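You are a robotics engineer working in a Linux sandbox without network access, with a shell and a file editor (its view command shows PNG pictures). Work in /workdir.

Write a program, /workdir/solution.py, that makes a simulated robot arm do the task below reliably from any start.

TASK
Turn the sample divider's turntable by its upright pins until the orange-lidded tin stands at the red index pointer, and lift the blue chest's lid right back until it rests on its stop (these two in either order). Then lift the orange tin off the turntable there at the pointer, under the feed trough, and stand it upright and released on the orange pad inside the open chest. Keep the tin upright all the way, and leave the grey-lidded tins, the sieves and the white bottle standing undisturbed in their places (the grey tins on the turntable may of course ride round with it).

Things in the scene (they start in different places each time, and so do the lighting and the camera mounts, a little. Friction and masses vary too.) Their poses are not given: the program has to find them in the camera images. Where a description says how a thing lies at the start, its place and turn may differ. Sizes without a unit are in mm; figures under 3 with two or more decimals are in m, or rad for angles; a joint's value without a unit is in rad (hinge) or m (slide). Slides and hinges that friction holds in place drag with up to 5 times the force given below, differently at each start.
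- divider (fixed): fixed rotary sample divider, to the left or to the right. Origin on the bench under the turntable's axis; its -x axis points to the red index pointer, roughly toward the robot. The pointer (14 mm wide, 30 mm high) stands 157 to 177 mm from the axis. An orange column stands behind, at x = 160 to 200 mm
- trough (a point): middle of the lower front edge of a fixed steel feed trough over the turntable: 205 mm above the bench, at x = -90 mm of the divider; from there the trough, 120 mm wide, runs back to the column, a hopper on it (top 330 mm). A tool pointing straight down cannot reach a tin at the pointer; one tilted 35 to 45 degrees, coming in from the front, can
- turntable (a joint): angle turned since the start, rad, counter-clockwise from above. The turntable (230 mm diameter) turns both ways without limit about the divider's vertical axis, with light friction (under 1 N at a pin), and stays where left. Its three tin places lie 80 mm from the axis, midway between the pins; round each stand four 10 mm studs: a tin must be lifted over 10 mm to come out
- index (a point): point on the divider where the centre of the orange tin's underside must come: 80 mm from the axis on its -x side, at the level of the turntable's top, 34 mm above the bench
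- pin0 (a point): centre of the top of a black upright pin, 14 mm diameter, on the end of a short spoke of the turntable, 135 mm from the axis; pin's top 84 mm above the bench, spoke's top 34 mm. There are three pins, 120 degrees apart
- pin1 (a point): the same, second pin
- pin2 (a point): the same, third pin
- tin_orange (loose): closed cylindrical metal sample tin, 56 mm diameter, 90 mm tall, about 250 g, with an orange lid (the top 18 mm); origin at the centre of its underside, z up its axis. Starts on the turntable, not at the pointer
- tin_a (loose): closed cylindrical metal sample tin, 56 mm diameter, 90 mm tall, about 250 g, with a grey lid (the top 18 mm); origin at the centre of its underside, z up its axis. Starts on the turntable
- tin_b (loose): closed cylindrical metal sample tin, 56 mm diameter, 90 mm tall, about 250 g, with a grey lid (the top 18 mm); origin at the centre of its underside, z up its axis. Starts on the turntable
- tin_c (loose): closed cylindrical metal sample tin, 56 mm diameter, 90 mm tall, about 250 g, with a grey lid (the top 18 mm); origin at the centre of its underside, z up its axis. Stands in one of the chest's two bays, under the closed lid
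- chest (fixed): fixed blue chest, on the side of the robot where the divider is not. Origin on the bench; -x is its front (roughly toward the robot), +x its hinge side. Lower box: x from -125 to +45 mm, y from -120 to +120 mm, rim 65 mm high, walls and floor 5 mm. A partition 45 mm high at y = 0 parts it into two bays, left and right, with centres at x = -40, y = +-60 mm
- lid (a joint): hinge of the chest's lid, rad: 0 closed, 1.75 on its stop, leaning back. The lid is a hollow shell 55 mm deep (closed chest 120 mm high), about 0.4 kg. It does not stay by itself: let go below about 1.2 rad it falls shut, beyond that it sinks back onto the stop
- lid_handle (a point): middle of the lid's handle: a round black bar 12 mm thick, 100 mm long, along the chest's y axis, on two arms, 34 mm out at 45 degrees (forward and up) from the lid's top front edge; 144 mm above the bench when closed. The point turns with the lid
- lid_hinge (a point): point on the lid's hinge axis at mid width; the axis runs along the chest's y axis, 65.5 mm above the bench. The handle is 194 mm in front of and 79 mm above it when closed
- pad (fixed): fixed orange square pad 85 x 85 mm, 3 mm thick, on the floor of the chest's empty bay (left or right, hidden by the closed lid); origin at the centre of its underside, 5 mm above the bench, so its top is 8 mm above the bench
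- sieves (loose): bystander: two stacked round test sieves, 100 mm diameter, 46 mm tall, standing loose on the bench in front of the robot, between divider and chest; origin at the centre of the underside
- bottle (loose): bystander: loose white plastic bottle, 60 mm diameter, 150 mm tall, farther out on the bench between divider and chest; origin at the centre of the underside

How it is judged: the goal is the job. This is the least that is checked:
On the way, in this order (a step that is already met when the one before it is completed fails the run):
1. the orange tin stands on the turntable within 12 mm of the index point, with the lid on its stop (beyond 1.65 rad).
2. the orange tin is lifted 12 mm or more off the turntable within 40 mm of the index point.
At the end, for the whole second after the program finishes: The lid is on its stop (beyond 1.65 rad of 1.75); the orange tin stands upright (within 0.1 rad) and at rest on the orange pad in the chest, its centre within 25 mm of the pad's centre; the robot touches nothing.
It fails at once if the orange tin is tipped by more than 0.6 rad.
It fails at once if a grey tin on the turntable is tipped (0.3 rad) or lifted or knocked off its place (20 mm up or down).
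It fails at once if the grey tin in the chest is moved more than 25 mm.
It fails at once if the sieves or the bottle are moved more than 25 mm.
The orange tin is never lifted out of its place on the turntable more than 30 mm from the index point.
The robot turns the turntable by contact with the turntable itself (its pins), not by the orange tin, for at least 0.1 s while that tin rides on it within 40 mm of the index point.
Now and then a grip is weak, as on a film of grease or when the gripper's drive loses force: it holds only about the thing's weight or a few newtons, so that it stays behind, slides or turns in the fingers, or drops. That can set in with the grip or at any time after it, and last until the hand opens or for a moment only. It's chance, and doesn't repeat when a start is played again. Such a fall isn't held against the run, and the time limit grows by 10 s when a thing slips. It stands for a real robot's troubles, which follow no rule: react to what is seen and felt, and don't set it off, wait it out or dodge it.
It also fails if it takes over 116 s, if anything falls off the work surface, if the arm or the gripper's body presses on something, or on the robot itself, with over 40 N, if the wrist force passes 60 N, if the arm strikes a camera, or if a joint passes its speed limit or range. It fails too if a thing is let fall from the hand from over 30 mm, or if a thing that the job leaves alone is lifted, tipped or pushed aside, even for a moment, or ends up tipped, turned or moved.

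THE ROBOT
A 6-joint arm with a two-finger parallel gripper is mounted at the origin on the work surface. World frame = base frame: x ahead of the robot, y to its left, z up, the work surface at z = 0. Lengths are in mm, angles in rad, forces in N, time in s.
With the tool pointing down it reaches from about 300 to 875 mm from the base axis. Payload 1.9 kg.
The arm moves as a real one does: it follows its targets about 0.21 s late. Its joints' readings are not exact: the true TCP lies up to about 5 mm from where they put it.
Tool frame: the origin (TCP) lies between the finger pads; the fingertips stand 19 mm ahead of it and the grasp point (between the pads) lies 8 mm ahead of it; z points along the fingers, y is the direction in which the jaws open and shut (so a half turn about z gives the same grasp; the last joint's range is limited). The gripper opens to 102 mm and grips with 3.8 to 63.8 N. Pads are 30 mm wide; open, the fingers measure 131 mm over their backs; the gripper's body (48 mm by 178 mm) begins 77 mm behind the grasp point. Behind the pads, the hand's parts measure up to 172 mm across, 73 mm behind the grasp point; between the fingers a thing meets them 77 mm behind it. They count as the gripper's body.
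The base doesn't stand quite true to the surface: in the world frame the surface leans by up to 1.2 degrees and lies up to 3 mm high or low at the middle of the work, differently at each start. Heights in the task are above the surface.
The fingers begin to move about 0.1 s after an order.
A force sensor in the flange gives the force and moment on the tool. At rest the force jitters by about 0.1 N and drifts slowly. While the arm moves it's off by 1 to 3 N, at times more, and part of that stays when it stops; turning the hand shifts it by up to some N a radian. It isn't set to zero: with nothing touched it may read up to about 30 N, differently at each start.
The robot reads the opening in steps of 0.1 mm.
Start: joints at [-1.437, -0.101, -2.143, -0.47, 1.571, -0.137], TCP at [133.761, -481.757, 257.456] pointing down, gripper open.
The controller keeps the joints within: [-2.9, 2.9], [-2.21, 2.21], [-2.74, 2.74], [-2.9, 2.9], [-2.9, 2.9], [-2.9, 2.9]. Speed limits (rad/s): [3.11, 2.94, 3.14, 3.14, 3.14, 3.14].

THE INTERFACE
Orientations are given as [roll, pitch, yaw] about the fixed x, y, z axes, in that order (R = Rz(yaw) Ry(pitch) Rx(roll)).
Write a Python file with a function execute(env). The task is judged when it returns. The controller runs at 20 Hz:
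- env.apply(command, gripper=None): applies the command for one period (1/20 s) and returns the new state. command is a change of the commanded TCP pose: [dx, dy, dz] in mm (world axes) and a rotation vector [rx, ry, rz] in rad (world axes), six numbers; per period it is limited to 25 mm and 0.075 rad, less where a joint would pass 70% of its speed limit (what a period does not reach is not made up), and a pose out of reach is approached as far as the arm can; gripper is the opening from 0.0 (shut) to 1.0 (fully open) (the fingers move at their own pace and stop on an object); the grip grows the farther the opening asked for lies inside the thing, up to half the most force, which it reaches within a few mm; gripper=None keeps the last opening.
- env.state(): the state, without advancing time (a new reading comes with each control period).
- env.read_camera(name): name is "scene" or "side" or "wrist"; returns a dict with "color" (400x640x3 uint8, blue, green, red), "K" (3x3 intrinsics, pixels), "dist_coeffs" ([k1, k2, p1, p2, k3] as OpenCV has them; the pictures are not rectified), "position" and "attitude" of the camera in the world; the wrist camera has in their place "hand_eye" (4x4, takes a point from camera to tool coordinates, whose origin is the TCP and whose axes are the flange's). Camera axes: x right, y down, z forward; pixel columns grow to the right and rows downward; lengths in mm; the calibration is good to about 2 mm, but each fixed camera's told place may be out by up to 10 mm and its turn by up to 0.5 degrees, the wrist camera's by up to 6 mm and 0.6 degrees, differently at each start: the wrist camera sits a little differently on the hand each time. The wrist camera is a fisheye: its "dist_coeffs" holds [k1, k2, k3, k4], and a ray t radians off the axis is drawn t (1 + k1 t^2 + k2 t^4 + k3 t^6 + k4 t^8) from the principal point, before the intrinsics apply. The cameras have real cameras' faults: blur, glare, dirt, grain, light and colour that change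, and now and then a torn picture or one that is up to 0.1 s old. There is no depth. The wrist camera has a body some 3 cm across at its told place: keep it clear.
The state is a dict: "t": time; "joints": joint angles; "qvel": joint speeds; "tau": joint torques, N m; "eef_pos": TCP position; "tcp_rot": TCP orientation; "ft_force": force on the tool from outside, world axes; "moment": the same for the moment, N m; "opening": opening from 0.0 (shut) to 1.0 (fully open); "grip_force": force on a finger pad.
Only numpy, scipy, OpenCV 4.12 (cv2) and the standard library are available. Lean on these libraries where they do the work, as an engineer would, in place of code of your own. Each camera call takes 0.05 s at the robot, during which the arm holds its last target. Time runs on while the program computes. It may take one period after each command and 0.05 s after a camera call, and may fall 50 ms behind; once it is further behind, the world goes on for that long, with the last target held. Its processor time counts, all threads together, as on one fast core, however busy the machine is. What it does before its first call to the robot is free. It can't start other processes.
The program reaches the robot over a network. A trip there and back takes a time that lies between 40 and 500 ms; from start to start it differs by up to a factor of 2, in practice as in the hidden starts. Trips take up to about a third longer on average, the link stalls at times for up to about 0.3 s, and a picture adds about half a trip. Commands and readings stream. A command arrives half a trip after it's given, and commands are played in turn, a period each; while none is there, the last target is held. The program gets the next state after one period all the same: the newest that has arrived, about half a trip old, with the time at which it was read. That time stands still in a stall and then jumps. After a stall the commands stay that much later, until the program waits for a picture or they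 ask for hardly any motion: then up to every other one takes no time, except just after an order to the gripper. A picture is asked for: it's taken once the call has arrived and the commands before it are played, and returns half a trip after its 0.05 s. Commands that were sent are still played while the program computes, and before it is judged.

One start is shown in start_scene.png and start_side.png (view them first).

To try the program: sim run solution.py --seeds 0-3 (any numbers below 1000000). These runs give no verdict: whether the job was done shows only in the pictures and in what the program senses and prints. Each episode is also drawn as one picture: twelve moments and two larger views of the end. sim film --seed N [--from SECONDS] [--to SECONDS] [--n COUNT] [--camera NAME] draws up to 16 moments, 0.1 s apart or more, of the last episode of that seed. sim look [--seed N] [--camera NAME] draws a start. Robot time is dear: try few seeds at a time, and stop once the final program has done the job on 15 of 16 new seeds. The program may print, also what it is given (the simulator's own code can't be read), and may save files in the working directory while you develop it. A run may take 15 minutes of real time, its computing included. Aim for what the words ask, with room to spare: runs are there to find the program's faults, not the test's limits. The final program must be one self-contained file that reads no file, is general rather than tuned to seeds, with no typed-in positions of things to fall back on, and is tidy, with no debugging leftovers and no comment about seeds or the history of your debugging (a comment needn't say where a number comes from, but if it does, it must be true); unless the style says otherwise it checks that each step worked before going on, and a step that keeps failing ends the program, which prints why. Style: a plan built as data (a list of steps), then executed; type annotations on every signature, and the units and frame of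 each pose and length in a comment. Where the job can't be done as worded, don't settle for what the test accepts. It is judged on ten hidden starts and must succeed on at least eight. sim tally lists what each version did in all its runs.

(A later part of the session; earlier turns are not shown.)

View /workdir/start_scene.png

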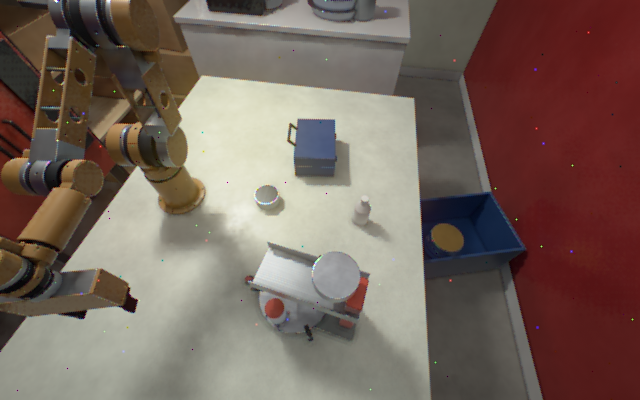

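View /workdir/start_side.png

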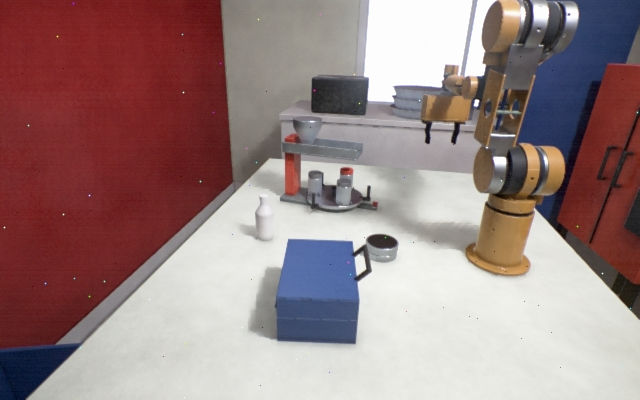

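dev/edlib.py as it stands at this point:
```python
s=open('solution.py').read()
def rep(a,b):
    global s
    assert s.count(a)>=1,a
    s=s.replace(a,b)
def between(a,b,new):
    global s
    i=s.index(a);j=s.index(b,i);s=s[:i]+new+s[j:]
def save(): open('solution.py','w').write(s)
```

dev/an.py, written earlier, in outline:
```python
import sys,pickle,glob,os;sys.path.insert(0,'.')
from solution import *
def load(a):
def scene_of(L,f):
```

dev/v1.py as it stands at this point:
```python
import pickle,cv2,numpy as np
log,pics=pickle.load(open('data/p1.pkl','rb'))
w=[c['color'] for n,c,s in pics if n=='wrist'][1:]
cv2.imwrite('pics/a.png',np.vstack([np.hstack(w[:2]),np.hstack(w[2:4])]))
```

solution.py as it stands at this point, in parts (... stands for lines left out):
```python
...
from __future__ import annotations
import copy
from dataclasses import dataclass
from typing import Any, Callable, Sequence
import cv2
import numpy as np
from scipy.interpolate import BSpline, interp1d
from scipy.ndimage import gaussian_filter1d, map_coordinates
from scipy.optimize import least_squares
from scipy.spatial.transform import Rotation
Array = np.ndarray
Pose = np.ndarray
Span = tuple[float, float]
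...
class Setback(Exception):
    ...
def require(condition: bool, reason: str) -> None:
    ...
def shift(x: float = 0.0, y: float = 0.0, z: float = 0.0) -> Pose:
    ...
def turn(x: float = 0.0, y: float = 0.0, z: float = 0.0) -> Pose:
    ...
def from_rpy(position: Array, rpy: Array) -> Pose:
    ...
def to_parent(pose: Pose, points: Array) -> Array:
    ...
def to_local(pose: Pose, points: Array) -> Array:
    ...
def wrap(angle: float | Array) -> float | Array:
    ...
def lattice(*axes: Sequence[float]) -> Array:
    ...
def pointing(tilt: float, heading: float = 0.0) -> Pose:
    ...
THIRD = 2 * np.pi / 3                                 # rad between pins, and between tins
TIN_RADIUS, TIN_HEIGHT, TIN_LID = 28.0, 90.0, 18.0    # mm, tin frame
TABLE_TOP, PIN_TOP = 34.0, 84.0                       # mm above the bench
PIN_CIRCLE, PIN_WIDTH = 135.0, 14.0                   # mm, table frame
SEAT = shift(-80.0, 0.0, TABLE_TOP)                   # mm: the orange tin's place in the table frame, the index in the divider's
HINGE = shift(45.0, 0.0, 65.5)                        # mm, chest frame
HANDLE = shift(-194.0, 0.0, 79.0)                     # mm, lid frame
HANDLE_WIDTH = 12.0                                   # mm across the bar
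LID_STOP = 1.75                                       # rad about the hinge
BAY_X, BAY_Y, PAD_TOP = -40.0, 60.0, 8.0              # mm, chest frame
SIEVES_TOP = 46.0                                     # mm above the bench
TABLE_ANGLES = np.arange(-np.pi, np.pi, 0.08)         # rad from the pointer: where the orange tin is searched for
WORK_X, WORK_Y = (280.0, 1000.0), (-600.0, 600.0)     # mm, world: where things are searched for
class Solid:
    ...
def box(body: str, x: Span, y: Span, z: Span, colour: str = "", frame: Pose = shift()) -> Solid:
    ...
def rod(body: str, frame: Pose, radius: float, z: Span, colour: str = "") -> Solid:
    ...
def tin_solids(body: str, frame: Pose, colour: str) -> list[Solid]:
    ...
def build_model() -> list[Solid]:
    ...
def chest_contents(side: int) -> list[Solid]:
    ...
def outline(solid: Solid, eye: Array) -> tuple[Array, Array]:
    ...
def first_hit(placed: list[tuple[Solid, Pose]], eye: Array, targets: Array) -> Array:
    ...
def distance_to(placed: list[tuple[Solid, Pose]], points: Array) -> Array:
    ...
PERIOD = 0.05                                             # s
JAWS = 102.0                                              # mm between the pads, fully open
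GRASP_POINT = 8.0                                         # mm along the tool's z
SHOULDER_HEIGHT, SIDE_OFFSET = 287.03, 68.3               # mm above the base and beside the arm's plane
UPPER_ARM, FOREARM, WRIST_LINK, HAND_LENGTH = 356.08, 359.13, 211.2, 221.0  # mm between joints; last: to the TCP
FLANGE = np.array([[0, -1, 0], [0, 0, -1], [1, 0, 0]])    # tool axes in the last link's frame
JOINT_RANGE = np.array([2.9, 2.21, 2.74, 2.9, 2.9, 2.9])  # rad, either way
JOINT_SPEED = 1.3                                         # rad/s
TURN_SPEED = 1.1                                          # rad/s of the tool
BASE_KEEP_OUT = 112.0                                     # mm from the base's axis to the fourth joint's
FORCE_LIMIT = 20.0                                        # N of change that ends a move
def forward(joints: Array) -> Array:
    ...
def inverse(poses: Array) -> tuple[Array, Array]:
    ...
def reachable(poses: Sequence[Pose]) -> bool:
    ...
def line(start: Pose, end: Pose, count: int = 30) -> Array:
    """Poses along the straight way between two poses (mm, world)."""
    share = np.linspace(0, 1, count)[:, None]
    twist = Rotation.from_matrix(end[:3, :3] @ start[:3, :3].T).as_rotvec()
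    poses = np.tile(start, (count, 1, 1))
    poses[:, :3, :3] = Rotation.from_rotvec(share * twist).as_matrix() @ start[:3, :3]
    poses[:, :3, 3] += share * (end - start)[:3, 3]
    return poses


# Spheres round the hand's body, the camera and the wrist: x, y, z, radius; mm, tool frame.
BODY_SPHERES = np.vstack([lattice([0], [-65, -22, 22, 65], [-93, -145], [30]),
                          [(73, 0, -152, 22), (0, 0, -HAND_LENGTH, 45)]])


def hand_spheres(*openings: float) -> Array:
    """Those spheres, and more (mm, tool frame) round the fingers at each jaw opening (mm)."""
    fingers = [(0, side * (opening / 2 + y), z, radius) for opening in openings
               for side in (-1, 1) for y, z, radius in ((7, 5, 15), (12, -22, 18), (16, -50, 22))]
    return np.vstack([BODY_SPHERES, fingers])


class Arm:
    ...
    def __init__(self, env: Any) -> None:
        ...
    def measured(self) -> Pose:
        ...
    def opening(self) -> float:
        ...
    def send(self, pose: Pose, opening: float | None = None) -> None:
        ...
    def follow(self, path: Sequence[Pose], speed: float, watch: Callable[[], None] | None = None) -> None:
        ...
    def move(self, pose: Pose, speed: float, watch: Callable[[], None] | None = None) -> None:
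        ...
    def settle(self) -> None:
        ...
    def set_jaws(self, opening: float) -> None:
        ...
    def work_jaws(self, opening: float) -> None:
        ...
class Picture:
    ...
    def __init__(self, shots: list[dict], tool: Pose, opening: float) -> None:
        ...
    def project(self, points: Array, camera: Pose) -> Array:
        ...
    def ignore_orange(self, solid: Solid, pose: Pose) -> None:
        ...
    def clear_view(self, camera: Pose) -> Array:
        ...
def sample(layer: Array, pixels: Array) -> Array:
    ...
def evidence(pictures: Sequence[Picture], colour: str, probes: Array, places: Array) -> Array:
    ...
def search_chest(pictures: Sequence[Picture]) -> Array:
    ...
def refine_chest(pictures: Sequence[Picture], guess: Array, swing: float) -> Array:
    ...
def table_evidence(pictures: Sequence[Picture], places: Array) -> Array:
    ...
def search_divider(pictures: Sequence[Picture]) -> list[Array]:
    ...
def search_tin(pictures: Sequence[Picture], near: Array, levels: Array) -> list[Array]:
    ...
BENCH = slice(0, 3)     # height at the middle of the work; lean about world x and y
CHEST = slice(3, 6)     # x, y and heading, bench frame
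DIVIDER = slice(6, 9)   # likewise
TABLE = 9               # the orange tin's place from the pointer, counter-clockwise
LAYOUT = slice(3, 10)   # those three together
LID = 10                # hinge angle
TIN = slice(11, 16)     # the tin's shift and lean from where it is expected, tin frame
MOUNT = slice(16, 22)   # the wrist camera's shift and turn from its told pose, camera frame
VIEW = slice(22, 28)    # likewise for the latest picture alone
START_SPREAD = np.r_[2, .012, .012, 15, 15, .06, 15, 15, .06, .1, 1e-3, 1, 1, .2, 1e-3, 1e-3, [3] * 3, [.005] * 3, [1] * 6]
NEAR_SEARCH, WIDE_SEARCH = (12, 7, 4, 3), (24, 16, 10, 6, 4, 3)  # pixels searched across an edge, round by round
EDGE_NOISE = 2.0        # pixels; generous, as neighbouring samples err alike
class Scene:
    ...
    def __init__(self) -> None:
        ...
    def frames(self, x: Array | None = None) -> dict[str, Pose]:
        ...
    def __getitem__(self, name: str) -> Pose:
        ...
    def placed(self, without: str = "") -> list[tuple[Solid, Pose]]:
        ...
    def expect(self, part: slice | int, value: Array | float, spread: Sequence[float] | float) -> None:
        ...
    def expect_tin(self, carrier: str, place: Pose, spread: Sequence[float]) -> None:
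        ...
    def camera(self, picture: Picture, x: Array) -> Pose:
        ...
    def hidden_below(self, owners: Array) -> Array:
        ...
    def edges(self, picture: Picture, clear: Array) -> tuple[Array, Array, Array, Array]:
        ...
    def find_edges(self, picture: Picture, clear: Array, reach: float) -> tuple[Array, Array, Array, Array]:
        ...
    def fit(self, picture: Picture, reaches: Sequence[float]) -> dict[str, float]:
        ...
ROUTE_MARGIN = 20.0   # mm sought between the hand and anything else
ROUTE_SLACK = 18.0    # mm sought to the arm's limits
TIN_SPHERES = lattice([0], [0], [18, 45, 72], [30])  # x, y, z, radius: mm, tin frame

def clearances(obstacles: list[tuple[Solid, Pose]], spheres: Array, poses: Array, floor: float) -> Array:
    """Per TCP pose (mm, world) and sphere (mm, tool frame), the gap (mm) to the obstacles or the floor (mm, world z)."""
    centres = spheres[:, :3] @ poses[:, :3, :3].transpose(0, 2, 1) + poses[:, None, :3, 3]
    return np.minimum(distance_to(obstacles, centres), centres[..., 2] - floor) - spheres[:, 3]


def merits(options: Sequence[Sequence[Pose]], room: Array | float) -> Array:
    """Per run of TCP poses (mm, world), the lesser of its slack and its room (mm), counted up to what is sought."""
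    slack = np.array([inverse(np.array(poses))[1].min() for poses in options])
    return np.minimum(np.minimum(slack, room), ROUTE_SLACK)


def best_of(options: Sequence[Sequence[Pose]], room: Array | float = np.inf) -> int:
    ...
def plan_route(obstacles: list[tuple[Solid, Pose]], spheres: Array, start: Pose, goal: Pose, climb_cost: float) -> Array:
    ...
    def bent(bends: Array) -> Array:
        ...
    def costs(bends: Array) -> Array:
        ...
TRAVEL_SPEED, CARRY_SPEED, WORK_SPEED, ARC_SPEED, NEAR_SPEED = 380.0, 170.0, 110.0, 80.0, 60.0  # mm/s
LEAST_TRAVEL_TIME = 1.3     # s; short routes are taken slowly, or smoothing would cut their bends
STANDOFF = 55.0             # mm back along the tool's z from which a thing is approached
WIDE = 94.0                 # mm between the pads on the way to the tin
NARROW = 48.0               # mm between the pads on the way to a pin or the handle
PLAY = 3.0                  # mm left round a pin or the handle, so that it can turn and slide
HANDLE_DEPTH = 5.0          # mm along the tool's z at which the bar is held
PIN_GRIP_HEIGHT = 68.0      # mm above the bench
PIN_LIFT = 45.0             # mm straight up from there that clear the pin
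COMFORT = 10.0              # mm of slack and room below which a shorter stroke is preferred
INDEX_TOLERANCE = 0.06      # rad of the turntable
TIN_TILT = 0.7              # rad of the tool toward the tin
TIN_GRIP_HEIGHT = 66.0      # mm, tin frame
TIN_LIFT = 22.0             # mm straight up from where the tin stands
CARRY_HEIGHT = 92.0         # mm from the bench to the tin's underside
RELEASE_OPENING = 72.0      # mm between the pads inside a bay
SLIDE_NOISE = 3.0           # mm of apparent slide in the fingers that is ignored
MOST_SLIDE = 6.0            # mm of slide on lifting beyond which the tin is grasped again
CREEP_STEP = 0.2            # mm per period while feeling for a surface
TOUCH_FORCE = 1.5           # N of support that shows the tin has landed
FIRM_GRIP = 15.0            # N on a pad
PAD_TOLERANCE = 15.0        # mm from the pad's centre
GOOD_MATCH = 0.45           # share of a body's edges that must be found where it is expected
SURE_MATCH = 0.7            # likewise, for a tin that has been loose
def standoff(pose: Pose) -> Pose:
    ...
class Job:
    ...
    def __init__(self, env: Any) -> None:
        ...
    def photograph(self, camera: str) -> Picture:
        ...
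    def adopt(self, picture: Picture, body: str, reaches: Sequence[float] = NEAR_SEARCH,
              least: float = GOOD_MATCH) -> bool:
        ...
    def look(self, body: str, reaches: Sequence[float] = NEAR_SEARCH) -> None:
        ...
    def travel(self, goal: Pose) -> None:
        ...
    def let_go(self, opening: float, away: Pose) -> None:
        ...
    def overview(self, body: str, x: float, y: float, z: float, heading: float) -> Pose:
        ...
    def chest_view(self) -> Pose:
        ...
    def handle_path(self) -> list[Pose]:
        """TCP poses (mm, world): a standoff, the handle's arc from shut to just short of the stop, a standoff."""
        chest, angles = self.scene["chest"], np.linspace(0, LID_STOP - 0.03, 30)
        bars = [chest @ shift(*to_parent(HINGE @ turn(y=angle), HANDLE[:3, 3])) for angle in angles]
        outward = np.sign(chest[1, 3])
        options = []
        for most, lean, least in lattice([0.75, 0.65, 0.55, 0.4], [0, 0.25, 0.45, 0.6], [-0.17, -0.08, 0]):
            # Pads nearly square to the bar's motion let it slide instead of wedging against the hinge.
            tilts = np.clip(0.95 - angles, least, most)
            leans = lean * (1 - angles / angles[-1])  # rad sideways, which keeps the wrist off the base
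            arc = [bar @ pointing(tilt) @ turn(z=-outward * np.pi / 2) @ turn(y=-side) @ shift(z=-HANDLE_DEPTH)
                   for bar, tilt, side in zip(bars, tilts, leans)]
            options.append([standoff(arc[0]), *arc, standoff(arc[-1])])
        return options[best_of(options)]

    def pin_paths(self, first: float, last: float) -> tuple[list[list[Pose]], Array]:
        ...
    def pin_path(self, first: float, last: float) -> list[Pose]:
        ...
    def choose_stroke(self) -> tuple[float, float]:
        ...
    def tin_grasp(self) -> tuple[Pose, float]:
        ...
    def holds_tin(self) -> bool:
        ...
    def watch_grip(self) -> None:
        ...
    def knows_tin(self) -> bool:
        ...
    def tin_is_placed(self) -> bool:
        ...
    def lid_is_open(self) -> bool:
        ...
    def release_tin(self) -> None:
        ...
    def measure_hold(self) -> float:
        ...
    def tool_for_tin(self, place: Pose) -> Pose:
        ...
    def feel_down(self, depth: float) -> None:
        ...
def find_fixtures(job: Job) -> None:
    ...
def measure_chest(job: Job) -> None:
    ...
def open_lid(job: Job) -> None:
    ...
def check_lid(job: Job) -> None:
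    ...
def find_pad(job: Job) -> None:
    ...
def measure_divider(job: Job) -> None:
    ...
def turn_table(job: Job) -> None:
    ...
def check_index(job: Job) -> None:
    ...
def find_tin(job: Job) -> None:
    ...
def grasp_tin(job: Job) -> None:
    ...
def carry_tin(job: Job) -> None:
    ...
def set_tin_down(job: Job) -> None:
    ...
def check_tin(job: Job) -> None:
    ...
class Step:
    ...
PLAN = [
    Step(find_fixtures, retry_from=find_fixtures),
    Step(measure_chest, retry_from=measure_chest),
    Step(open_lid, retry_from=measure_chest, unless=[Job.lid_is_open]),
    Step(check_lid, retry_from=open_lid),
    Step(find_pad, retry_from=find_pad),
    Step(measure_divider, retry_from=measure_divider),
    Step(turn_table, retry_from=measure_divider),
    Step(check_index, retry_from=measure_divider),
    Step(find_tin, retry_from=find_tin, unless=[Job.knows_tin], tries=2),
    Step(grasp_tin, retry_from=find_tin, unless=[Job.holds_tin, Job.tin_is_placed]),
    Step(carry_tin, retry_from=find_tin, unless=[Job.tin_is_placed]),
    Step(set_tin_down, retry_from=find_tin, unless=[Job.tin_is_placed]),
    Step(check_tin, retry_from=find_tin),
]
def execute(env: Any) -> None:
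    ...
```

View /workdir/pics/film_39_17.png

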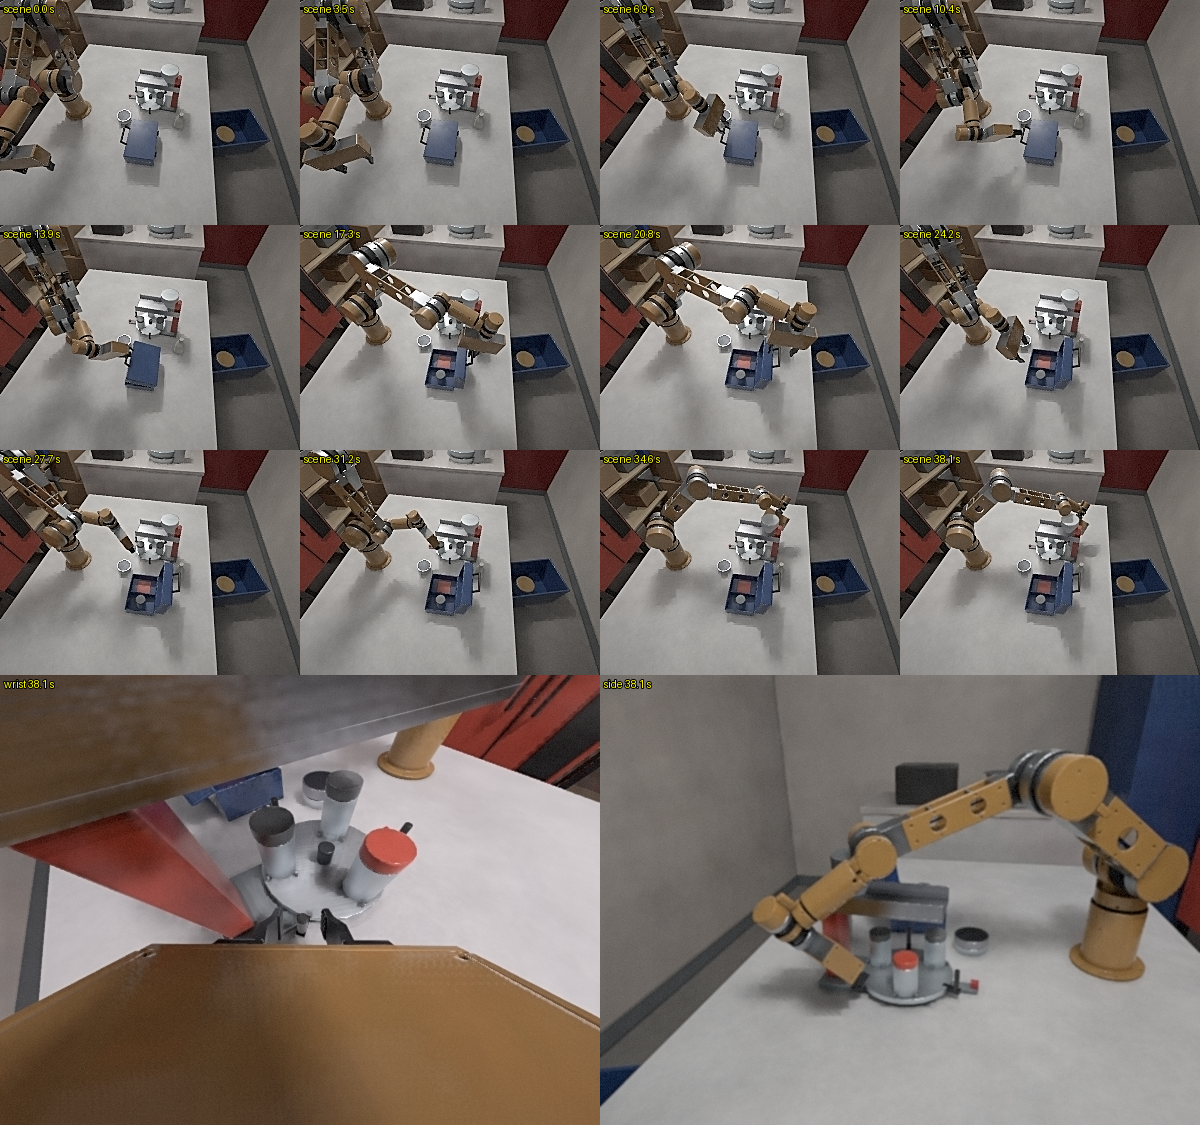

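```bash
cd /workdir; python3 - <<'E'
import sys;sys.path.insert(0,'dev')
from edlib import *
rep('''def hand_spheres(''','''# Spheres round the links: station (0 elbow, 1 fourth joint, 2 wrist), offset to the arm's left (mm), radius (mm).
LINK_SPHERES = np.array([(0.5, 0, 55), (0.65, 0, 55), (0.8, 0, 55), (1, -25, 52), (1, 25, 52), (1, 75, 52),
                         (1.3, SIDE_OFFSET, 42), (1.55, SIDE_OFFSET, 42), (1.8, SIDE_OFFSET, 42)])


def link_centres(poses: Array) -> Array:
    """Per TCP pose (mm, world), the centres (mm, world) of the spheres round the links."""
    q1, q2, q3, q4 = inverse(poses)[0].T[:4]
    pitches = np.c_[q2, q2 - q3, q2 - q3 + q4]
    station, left, _ = LINK_SPHERES.T
    lengths = np.clip(station + [[1], [0], [-1]], 0, 1) * [[UPPER_ARM], [FOREARM], [WRIST_LINK]]
    out, cos, sin = np.sin(pitches) @ lengths, np.cos(q1)[:, None], np.sin(q1)[:, None]
    return np.stack([cos * out - sin * left, sin * out + cos * left, SHOULDER_HEIGHT + np.cos(pitches) @ lengths], -1)


def hand_spheres(''')
rep('[(73, 0, -152, 22), (0, 0, -HAND_LENGTH, 45)]','[(73, 0, -152, 22), (0, 0, -210, 40), (0, 0, -265, 40)]')
between('    """Per TCP pose (mm, world) and sphere','def merits','''    """Per TCP pose (mm, world), the gaps (mm) from the links and the hand's spheres (mm, tool frame) to obstacles.

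    The hand's spheres also keep above a floor (mm, world z).
    """
    hand = spheres[:, :3] @ poses[:, :3, :3].transpose(0, 2, 1) + poses[:, None, :3, 3]
    gaps = distance_to(obstacles, np.hstack([hand, link_centres(poses)]))
    gaps[:, :len(spheres)] = np.minimum(gaps[:, :len(spheres)], hand[..., 2] - floor)
    return gaps - np.r_[spheres[:, 3], LINK_SPHERES[:, 2]]


''')
save()
E
python3 - <<'E'
import sys;sys.path.insert(0,'dev')
from an import *
log,pics=pickle.load(open('data/p1.pkl','rb'));V=[(pics[i][1],from_rpy(pics[i][2]['eef_pos'],pics[i][2]['tcp_rot'])) for i in (5,6,0)]
L=load('22079131');V+=[(L['pics'][i][0][0],L['pics'][i][1]) for i in (-2,-1)];L=load('21892162');V+=[(L['pics'][-3][0][0],L['pics'][-3][1])]
I=[]
for c,T in V:
    p=Picture([c],T,102);im=cv2.resize(c['color'],None,fx=2,fy=2,interpolation=cv2.INTER_CUBIC)
    C=np.vstack([link_centres(T[None])[0],to_parent(T,BODY_SPHERES[:,:3])]);R=np.r_[LINK_SPHERES[:,2],BODY_SPHERES[:,3]]
    px=p.project(C,p.pose)*2
    for q,x,r in zip(px,C,R): cv2.circle(im,tuple(q.astype(int)),int(2*r*p.matrix[0,0]/to_local(p.pose,x)[2]),(0,255,0),1)
    I.append(cv2.getRectSubPix(im,(640,560),tuple(map(float,px[:12].mean(0)))))
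cv2.imwrite('pics/a.png',np.vstack([np.hstack(I[:3]),np.hstack(I[3:])]))
L=load('22178639');S,_=scene_of(L,L['fits'][-1])
for r in L['states'][-40::5]:
    T=from_rpy(r[0]['eef_pos'],r[0]['tcp_rot']);c=clearances([q for q in S.placed() if q[0].body=='divider'],BODY_SPHERES,T[None],0)[0];print(r[0]['t'],c[8:].round())
E
```

View /workdir/pics/a.png

```text
34.9833 [ 45. 109. 148. 148. 105.  69.  32.  51.  86.  73.  77.  97.]
36.25 [ 45. 108. 148. 147. 105.  68.  32.  50.  86.  72.  76.  97.]
36.4917 [ 45. 108. 148. 147. 104.  68.  32.  50.  85.  72.  76.  97.]
36.75 [ 45. 107. 148. 144. 101.  64.  25.  45.  82.  70.  76.  97.]
37.0 [ 45. 104. 143. 138.  93.  54.  12.  35.  74.  65.  75.  96.]
37.2417 [ 43. 102. 138. 131.  86.  45.  -2.  25.  68.  63.  75.  96.]
37.5 [ 42. 102. 136. 128.  81.  40. -10.  20.  65.  62.  75.  95.]
37.75 [ 42. 102. 136. 128.  81.  40. -10.  20.  65.  62.  75.  95.]
```

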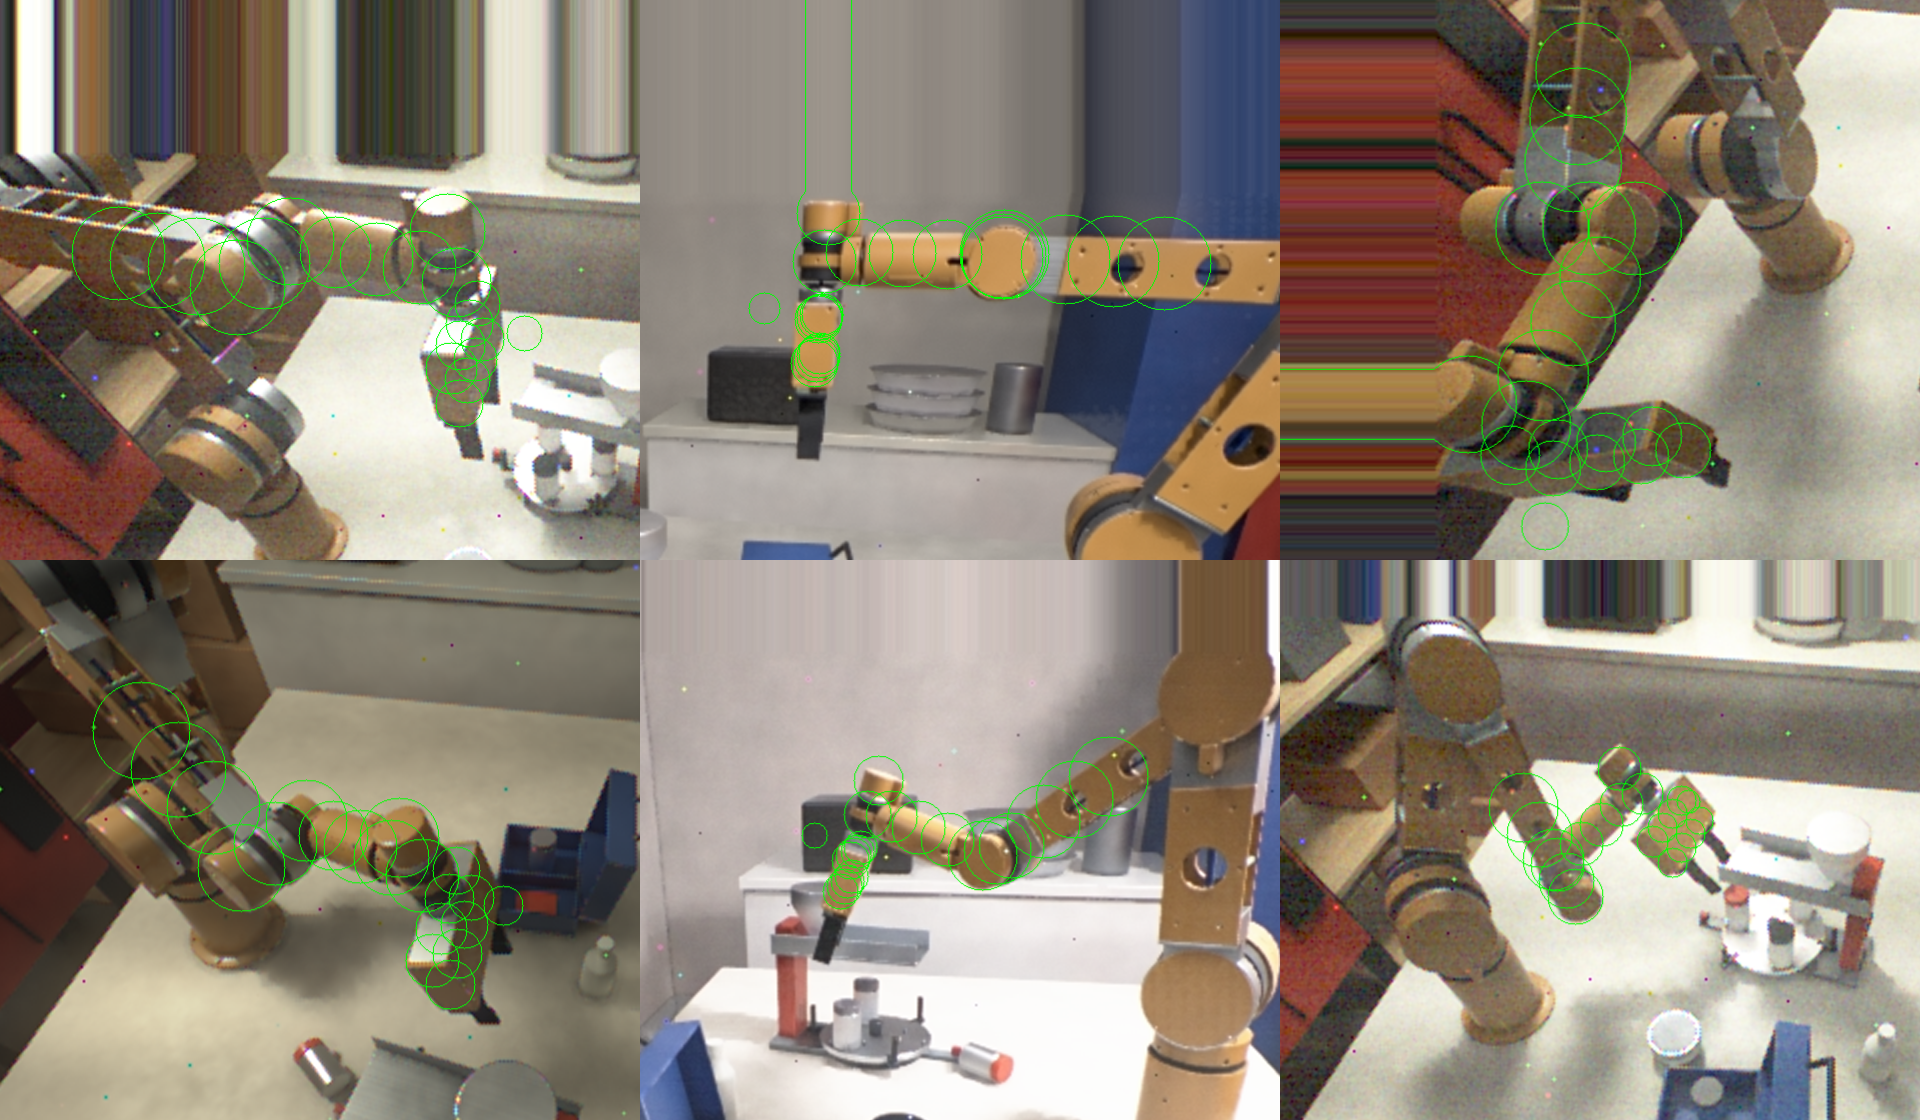

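```bash
cd /workdir; python3 - <<'E'
import sys;sys.path.insert(0,'dev')
from an import *
log,pics=pickle.load(open('data/p1.pkl','rb'));p=Picture([pics[6][1]],np.eye(4),102);a=np.linspace(0,6.3,100)
for r in(58,62,66,70,74):
    q=p.project(np.c_[r*np.cos(a),r*np.sin(a),0*a+80],p.pose);print(r,q[q[:,0].argmin()],q[q[:,0].argmax()],np.ptp(q[:,0]))
im=pics[6][1]['color'].astype(int)
for row in(238,244,250):
    w=np.where(im[row,440:580,2]-im[row,440:580,0]>25)[0]+440;print(row,w.min(),w.max(),len(w))
E
python3 - <<'E'
import sys;sys.path.insert(0,'dev')
from edlib import *
rep('[(0.5, 0, 55), (0.65, 0, 55), (0.8, 0, 55), (1, -25, 52), (1, 25, 52), (1, 75, 52),','[(0.5, 10, 55), (0.65, 10, 55), (0.8, 10, 55), (1, -42, 54), (1, 15, 54), (1, 70, 52),')
rep('''        return options[best_of(options)]

    def pin_paths''','''        divider = [(solid, pose) for solid, pose in self.scene.placed() if solid.body not in ("chest", "lid")]
        room = [clearances(divider, hand_spheres(NARROW), np.array(poses), SIEVES_TOP).min() for poses in options]
        return options[best_of(options, np.array(room))]

    def pin_paths''')
save()
E
for i in 0 1 2 3; do OMP_NUM_THREADS=1 python3 dev/off.py 104 $i | tail -n +5 | cut -c1-5,30- > /tmp/o$i.txt & done; wait; sort -n /tmp/o[0-3].txt | grep -e FAIL -e '\] \[' -e '>-\?2' -e '\[-\?2\..>' -e '\[-\?1\.[3-9]>' | cut -c1-190; cat /tmp/o[0-3].txt | wc -l
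```

```text
58 [488.77 233.34] [532.26 242.91] 43.490282004364985
62 [487.33 233.05] [533.83 243.29] 46.50208159344186
66 [485.89 232.77] [535.41 243.67] 49.51585444129165
70 [484.46 232.48] [537.   244.05] 52.531667928305296
74 [483.04 232.2 ] [538.59 244.43] 55.54958973205635
238 484 572 57
244 482 577 56
250 471 534 64
1 1 [ 517.5   177.6    -0.06   -1.4 ]  97 (66)  60  68  32 (68) [-0.4>0.3] [-1.7>-1.0]   5 (14)  30 (19)  30  14 clr 13 zmax 96 tilt 0.015 n 102 t 47 cpu 16.7
25 1   435.28  309.36   -0.21   -1.17]  56 (67)  40  56  49 (61) [-0.1>0.3] [-1.7>-1.0]  15 (19)  62 (18)  62  17 clr 16 zmax 115 tilt 0.010 n 108 t 46 cpu 19.6
33 1   502.13  182.54   -0.02   -1.4 ]  78 (66)  37  78  28 (68) [-2.4>-1.0]  28 (11)  25 (19)  25  17 clr 15 zmax 141 tilt 0.014 n 101 t 40 cpu 20.8
57 1   436.06  324.81   -0.25   -1.17]  65 (66)  40  65  53 (60) [-0.1>0.3] [-1.7>-1.0]  22 (20)  83 (19)  83  17 clr 13 zmax 101 tilt 0.009 n 110 t 46 cpu 16.2
64 -19  541.49 -262.96    0.08   -3.11] 118 (19)  31  50  47 (68) [0.0>2.5] [0.4>1.0]  28 (18)  63 (18)  63  45 clr 13 zmax 100 tilt 0.016 n 101 t 50 cpu 16.7
65 1   504.08  172.61   -0.09    2.7 ] 123 (66)  49  56  49 (68) [-0.4>-1.1] [-1.1>-2.5] [-0.4>-1.0]  18 (16)  19 (19)  19  14 clr 15 zmax 142 tilt 0.014 n 107 t 54 cpu 20.9
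71 1   558.94  206.67    0.05    2.92] 147 (66)  20  20  89 (68) [-0.2>-1.1] [1.0>-1.0]  39 (18)  67 (18)  67  36 clr 11 zmax 102 tilt 0.015 n 102 t 49 cpu 13.6
73 1   444.44  333.64   -0.2    -2.13]  79 (66)  47  79  24 (65) [-1.1>0.3] [-1.7>-1.0]  24 (17)  86 (18)  86  17 clr 14 zmax 136 tilt 0.007 n 107 t 48 cpu 17.3
77 1   454.56  318.44   -0.14   -2.44] 186 (66)  43  43  28 (61) [-1.4>1.0]  10 (16)  10 (18)  71  18 clr 10 zmax 96 tilt 0.016 n 123 t 42 cpu 9.2
78 -17  504.39 -268.26    0.01   -3.21] 182 (19)  23  23  25 (68) [2.0>-1.0]  16 (17)  18 (19)  28  19 clr 11 zmax 101 tilt 0.015 n 104 t 44 cpu 10.4
79 1   538.54 -231.4    -0.08    3.26] 127 (18)  33  46  71 (68) [0.1>2.5] [0.4>1.0]  23 (17)  36 (19)  36  32 clr 11 zmax 126 tilt 0.017 n 114 t 50 cpu 11.3
80 -17  467.45 -234.04    0.03   -1.4 ] 123 (18)  34  35  27 (66) [1.7>2.5] [0.4>1.0]  18 (16)  74 (17)  63   9 clr 4 zmax 102 tilt 0.017 n 119 t 49 cpu 17.1
83 1   448.59 -299.9    -0.12    1.03] 160 (19)  30  30  42 (68) [2.1>1.0]  17 (16)  17 (19)  17  16 clr 16 zmax 118 tilt 0.009 n 119 t 41 cpu 18.9
84 -1   481.73 -214.65   -0.03   -1.34]  55 (19)  23  55  44 (69) [1.8>2.5] [0.4>1.0]  23 (14)  45 (17)  42  10 clr 5 zmax 111 tilt 0.017 n 120 t 49 cpu 11.6
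85 1   525.6   113.79    0.04   -1.14]  87 (66)  43  74  73 (68) [-2.2>-1.0]   8 (13)  18 (19)  18  13 clr 16 zmax 141 tilt 0.014 n 104 t 40 cpu 17.6
86 -12  513.07 -139.81   -0.01    1.24]  92 (17)  20  55  41 (68) [2.3>1.0]  41 (14)  11 (17)  11  13 clr 8 zmax 115 tilt 0.015 n 99 t 40 cpu 16.6
87 1   492.36  187.05    0.11   -1.24] 146 (66)  24  24  48 (68) [-2.3>-1.0]  47 (13)  12 (19)  12   7 clr 14 zmax 98 tilt 0.014 n 115 t 40 cpu 16.6
88 -12  488.79 -234.89    0.19    1.34] 137 (18)  39  39  25 (61) [2.4>1.0]  20 (17)  38 (19)  38  17 clr 14 zmax 125 tilt 0.005 n 94 t 40 cpu 16.0
90 -1   486.53  191.16   -0.07   -1.34] 111 (66)  80 111  39 (69) [-2.4>-1.0]  18 (14)  21 (19)  21  17 clr 14 zmax 143 tilt 0.009 n 123 t 41 cpu 15.1
91 1   495.36 -165.62   -0.15    0.85] 195 (19)  39  39  53 (68) [1.9>1.0]  51 (15) FAIL <function check_index at 0x7fe305248900> no pose for it is both reachable and clear t 30 cpu 9.6
93 1   429.71  293.95   -0.13   -0.95] 187 (66)  38  38  52 (58) [-2.0>-1.0]  44 (16)  34 (18)  34  17 clr 14 zmax 140 tilt 0.008 n 120 t 40 cpu 18.9
94 -13  470.42 -242.18   -0.04   -1.13] 150 (18)  27  27  40 (68) [2.0>2.5] [0.4>1.0]  19 (17)  59 (17)  54  12 clr 3 zmax 113 tilt 0.018 n 118 t 49 cpu 14.3
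96 -15  472.38 -224.69    0.12    1.39] 129 (18)  41  41  20 (64) [2.4>1.0]  18 (16)  24 (19)  24  17 clr 15 zmax 141 tilt 0.013 n 99 t 41 cpu 18.4
98 -14  516.09  145.91   -0.17   -1.48] 134 (66)  27  27  47 (67) [-0.4>0.3] [-1.7>-1.0]   9 (17)  24 (19)  24  17 clr 15 zmax 141 tilt 0.011 n 116 t 47 cpu 16.6
100 -09  489.53 -236.7    -0.02    1.43]  50 (17)  44  50  47 (69) [2.5>1.0]  21 (17)  13 (19)  13  15 clr 15 zmax 139 tilt 0.013 n 101 t 41 cpu 17.6
101 19  519.74  102.77   -0.06    1.47] 103 (66)  48  52  49 (68) [-1.7>-2.5] [-0.4>-1.0]  19 (14)  14 (19)  14  10 clr 12 zmax 145 tilt 0.013 n 106 t 47 cpu 20.3
102 -12  515.24 -145.29   -0.01    1.04]  73 (16)  18  70  43 (68) [2.1>1.0]  43 (16)  16 (17)  16  15 clr 9 zmax 113 tilt 0.015 n 95 t 40 cpu 15.5
103 11  507.44  178.62    0.13   -1.05] 166 (66)  36  36  67 (68) [-2.1>-1.0]  13 (15)  20 (19)  20  15 clr 16 zmax 141 tilt 0.011 n 108 t 41 cpu 13.1
104
```

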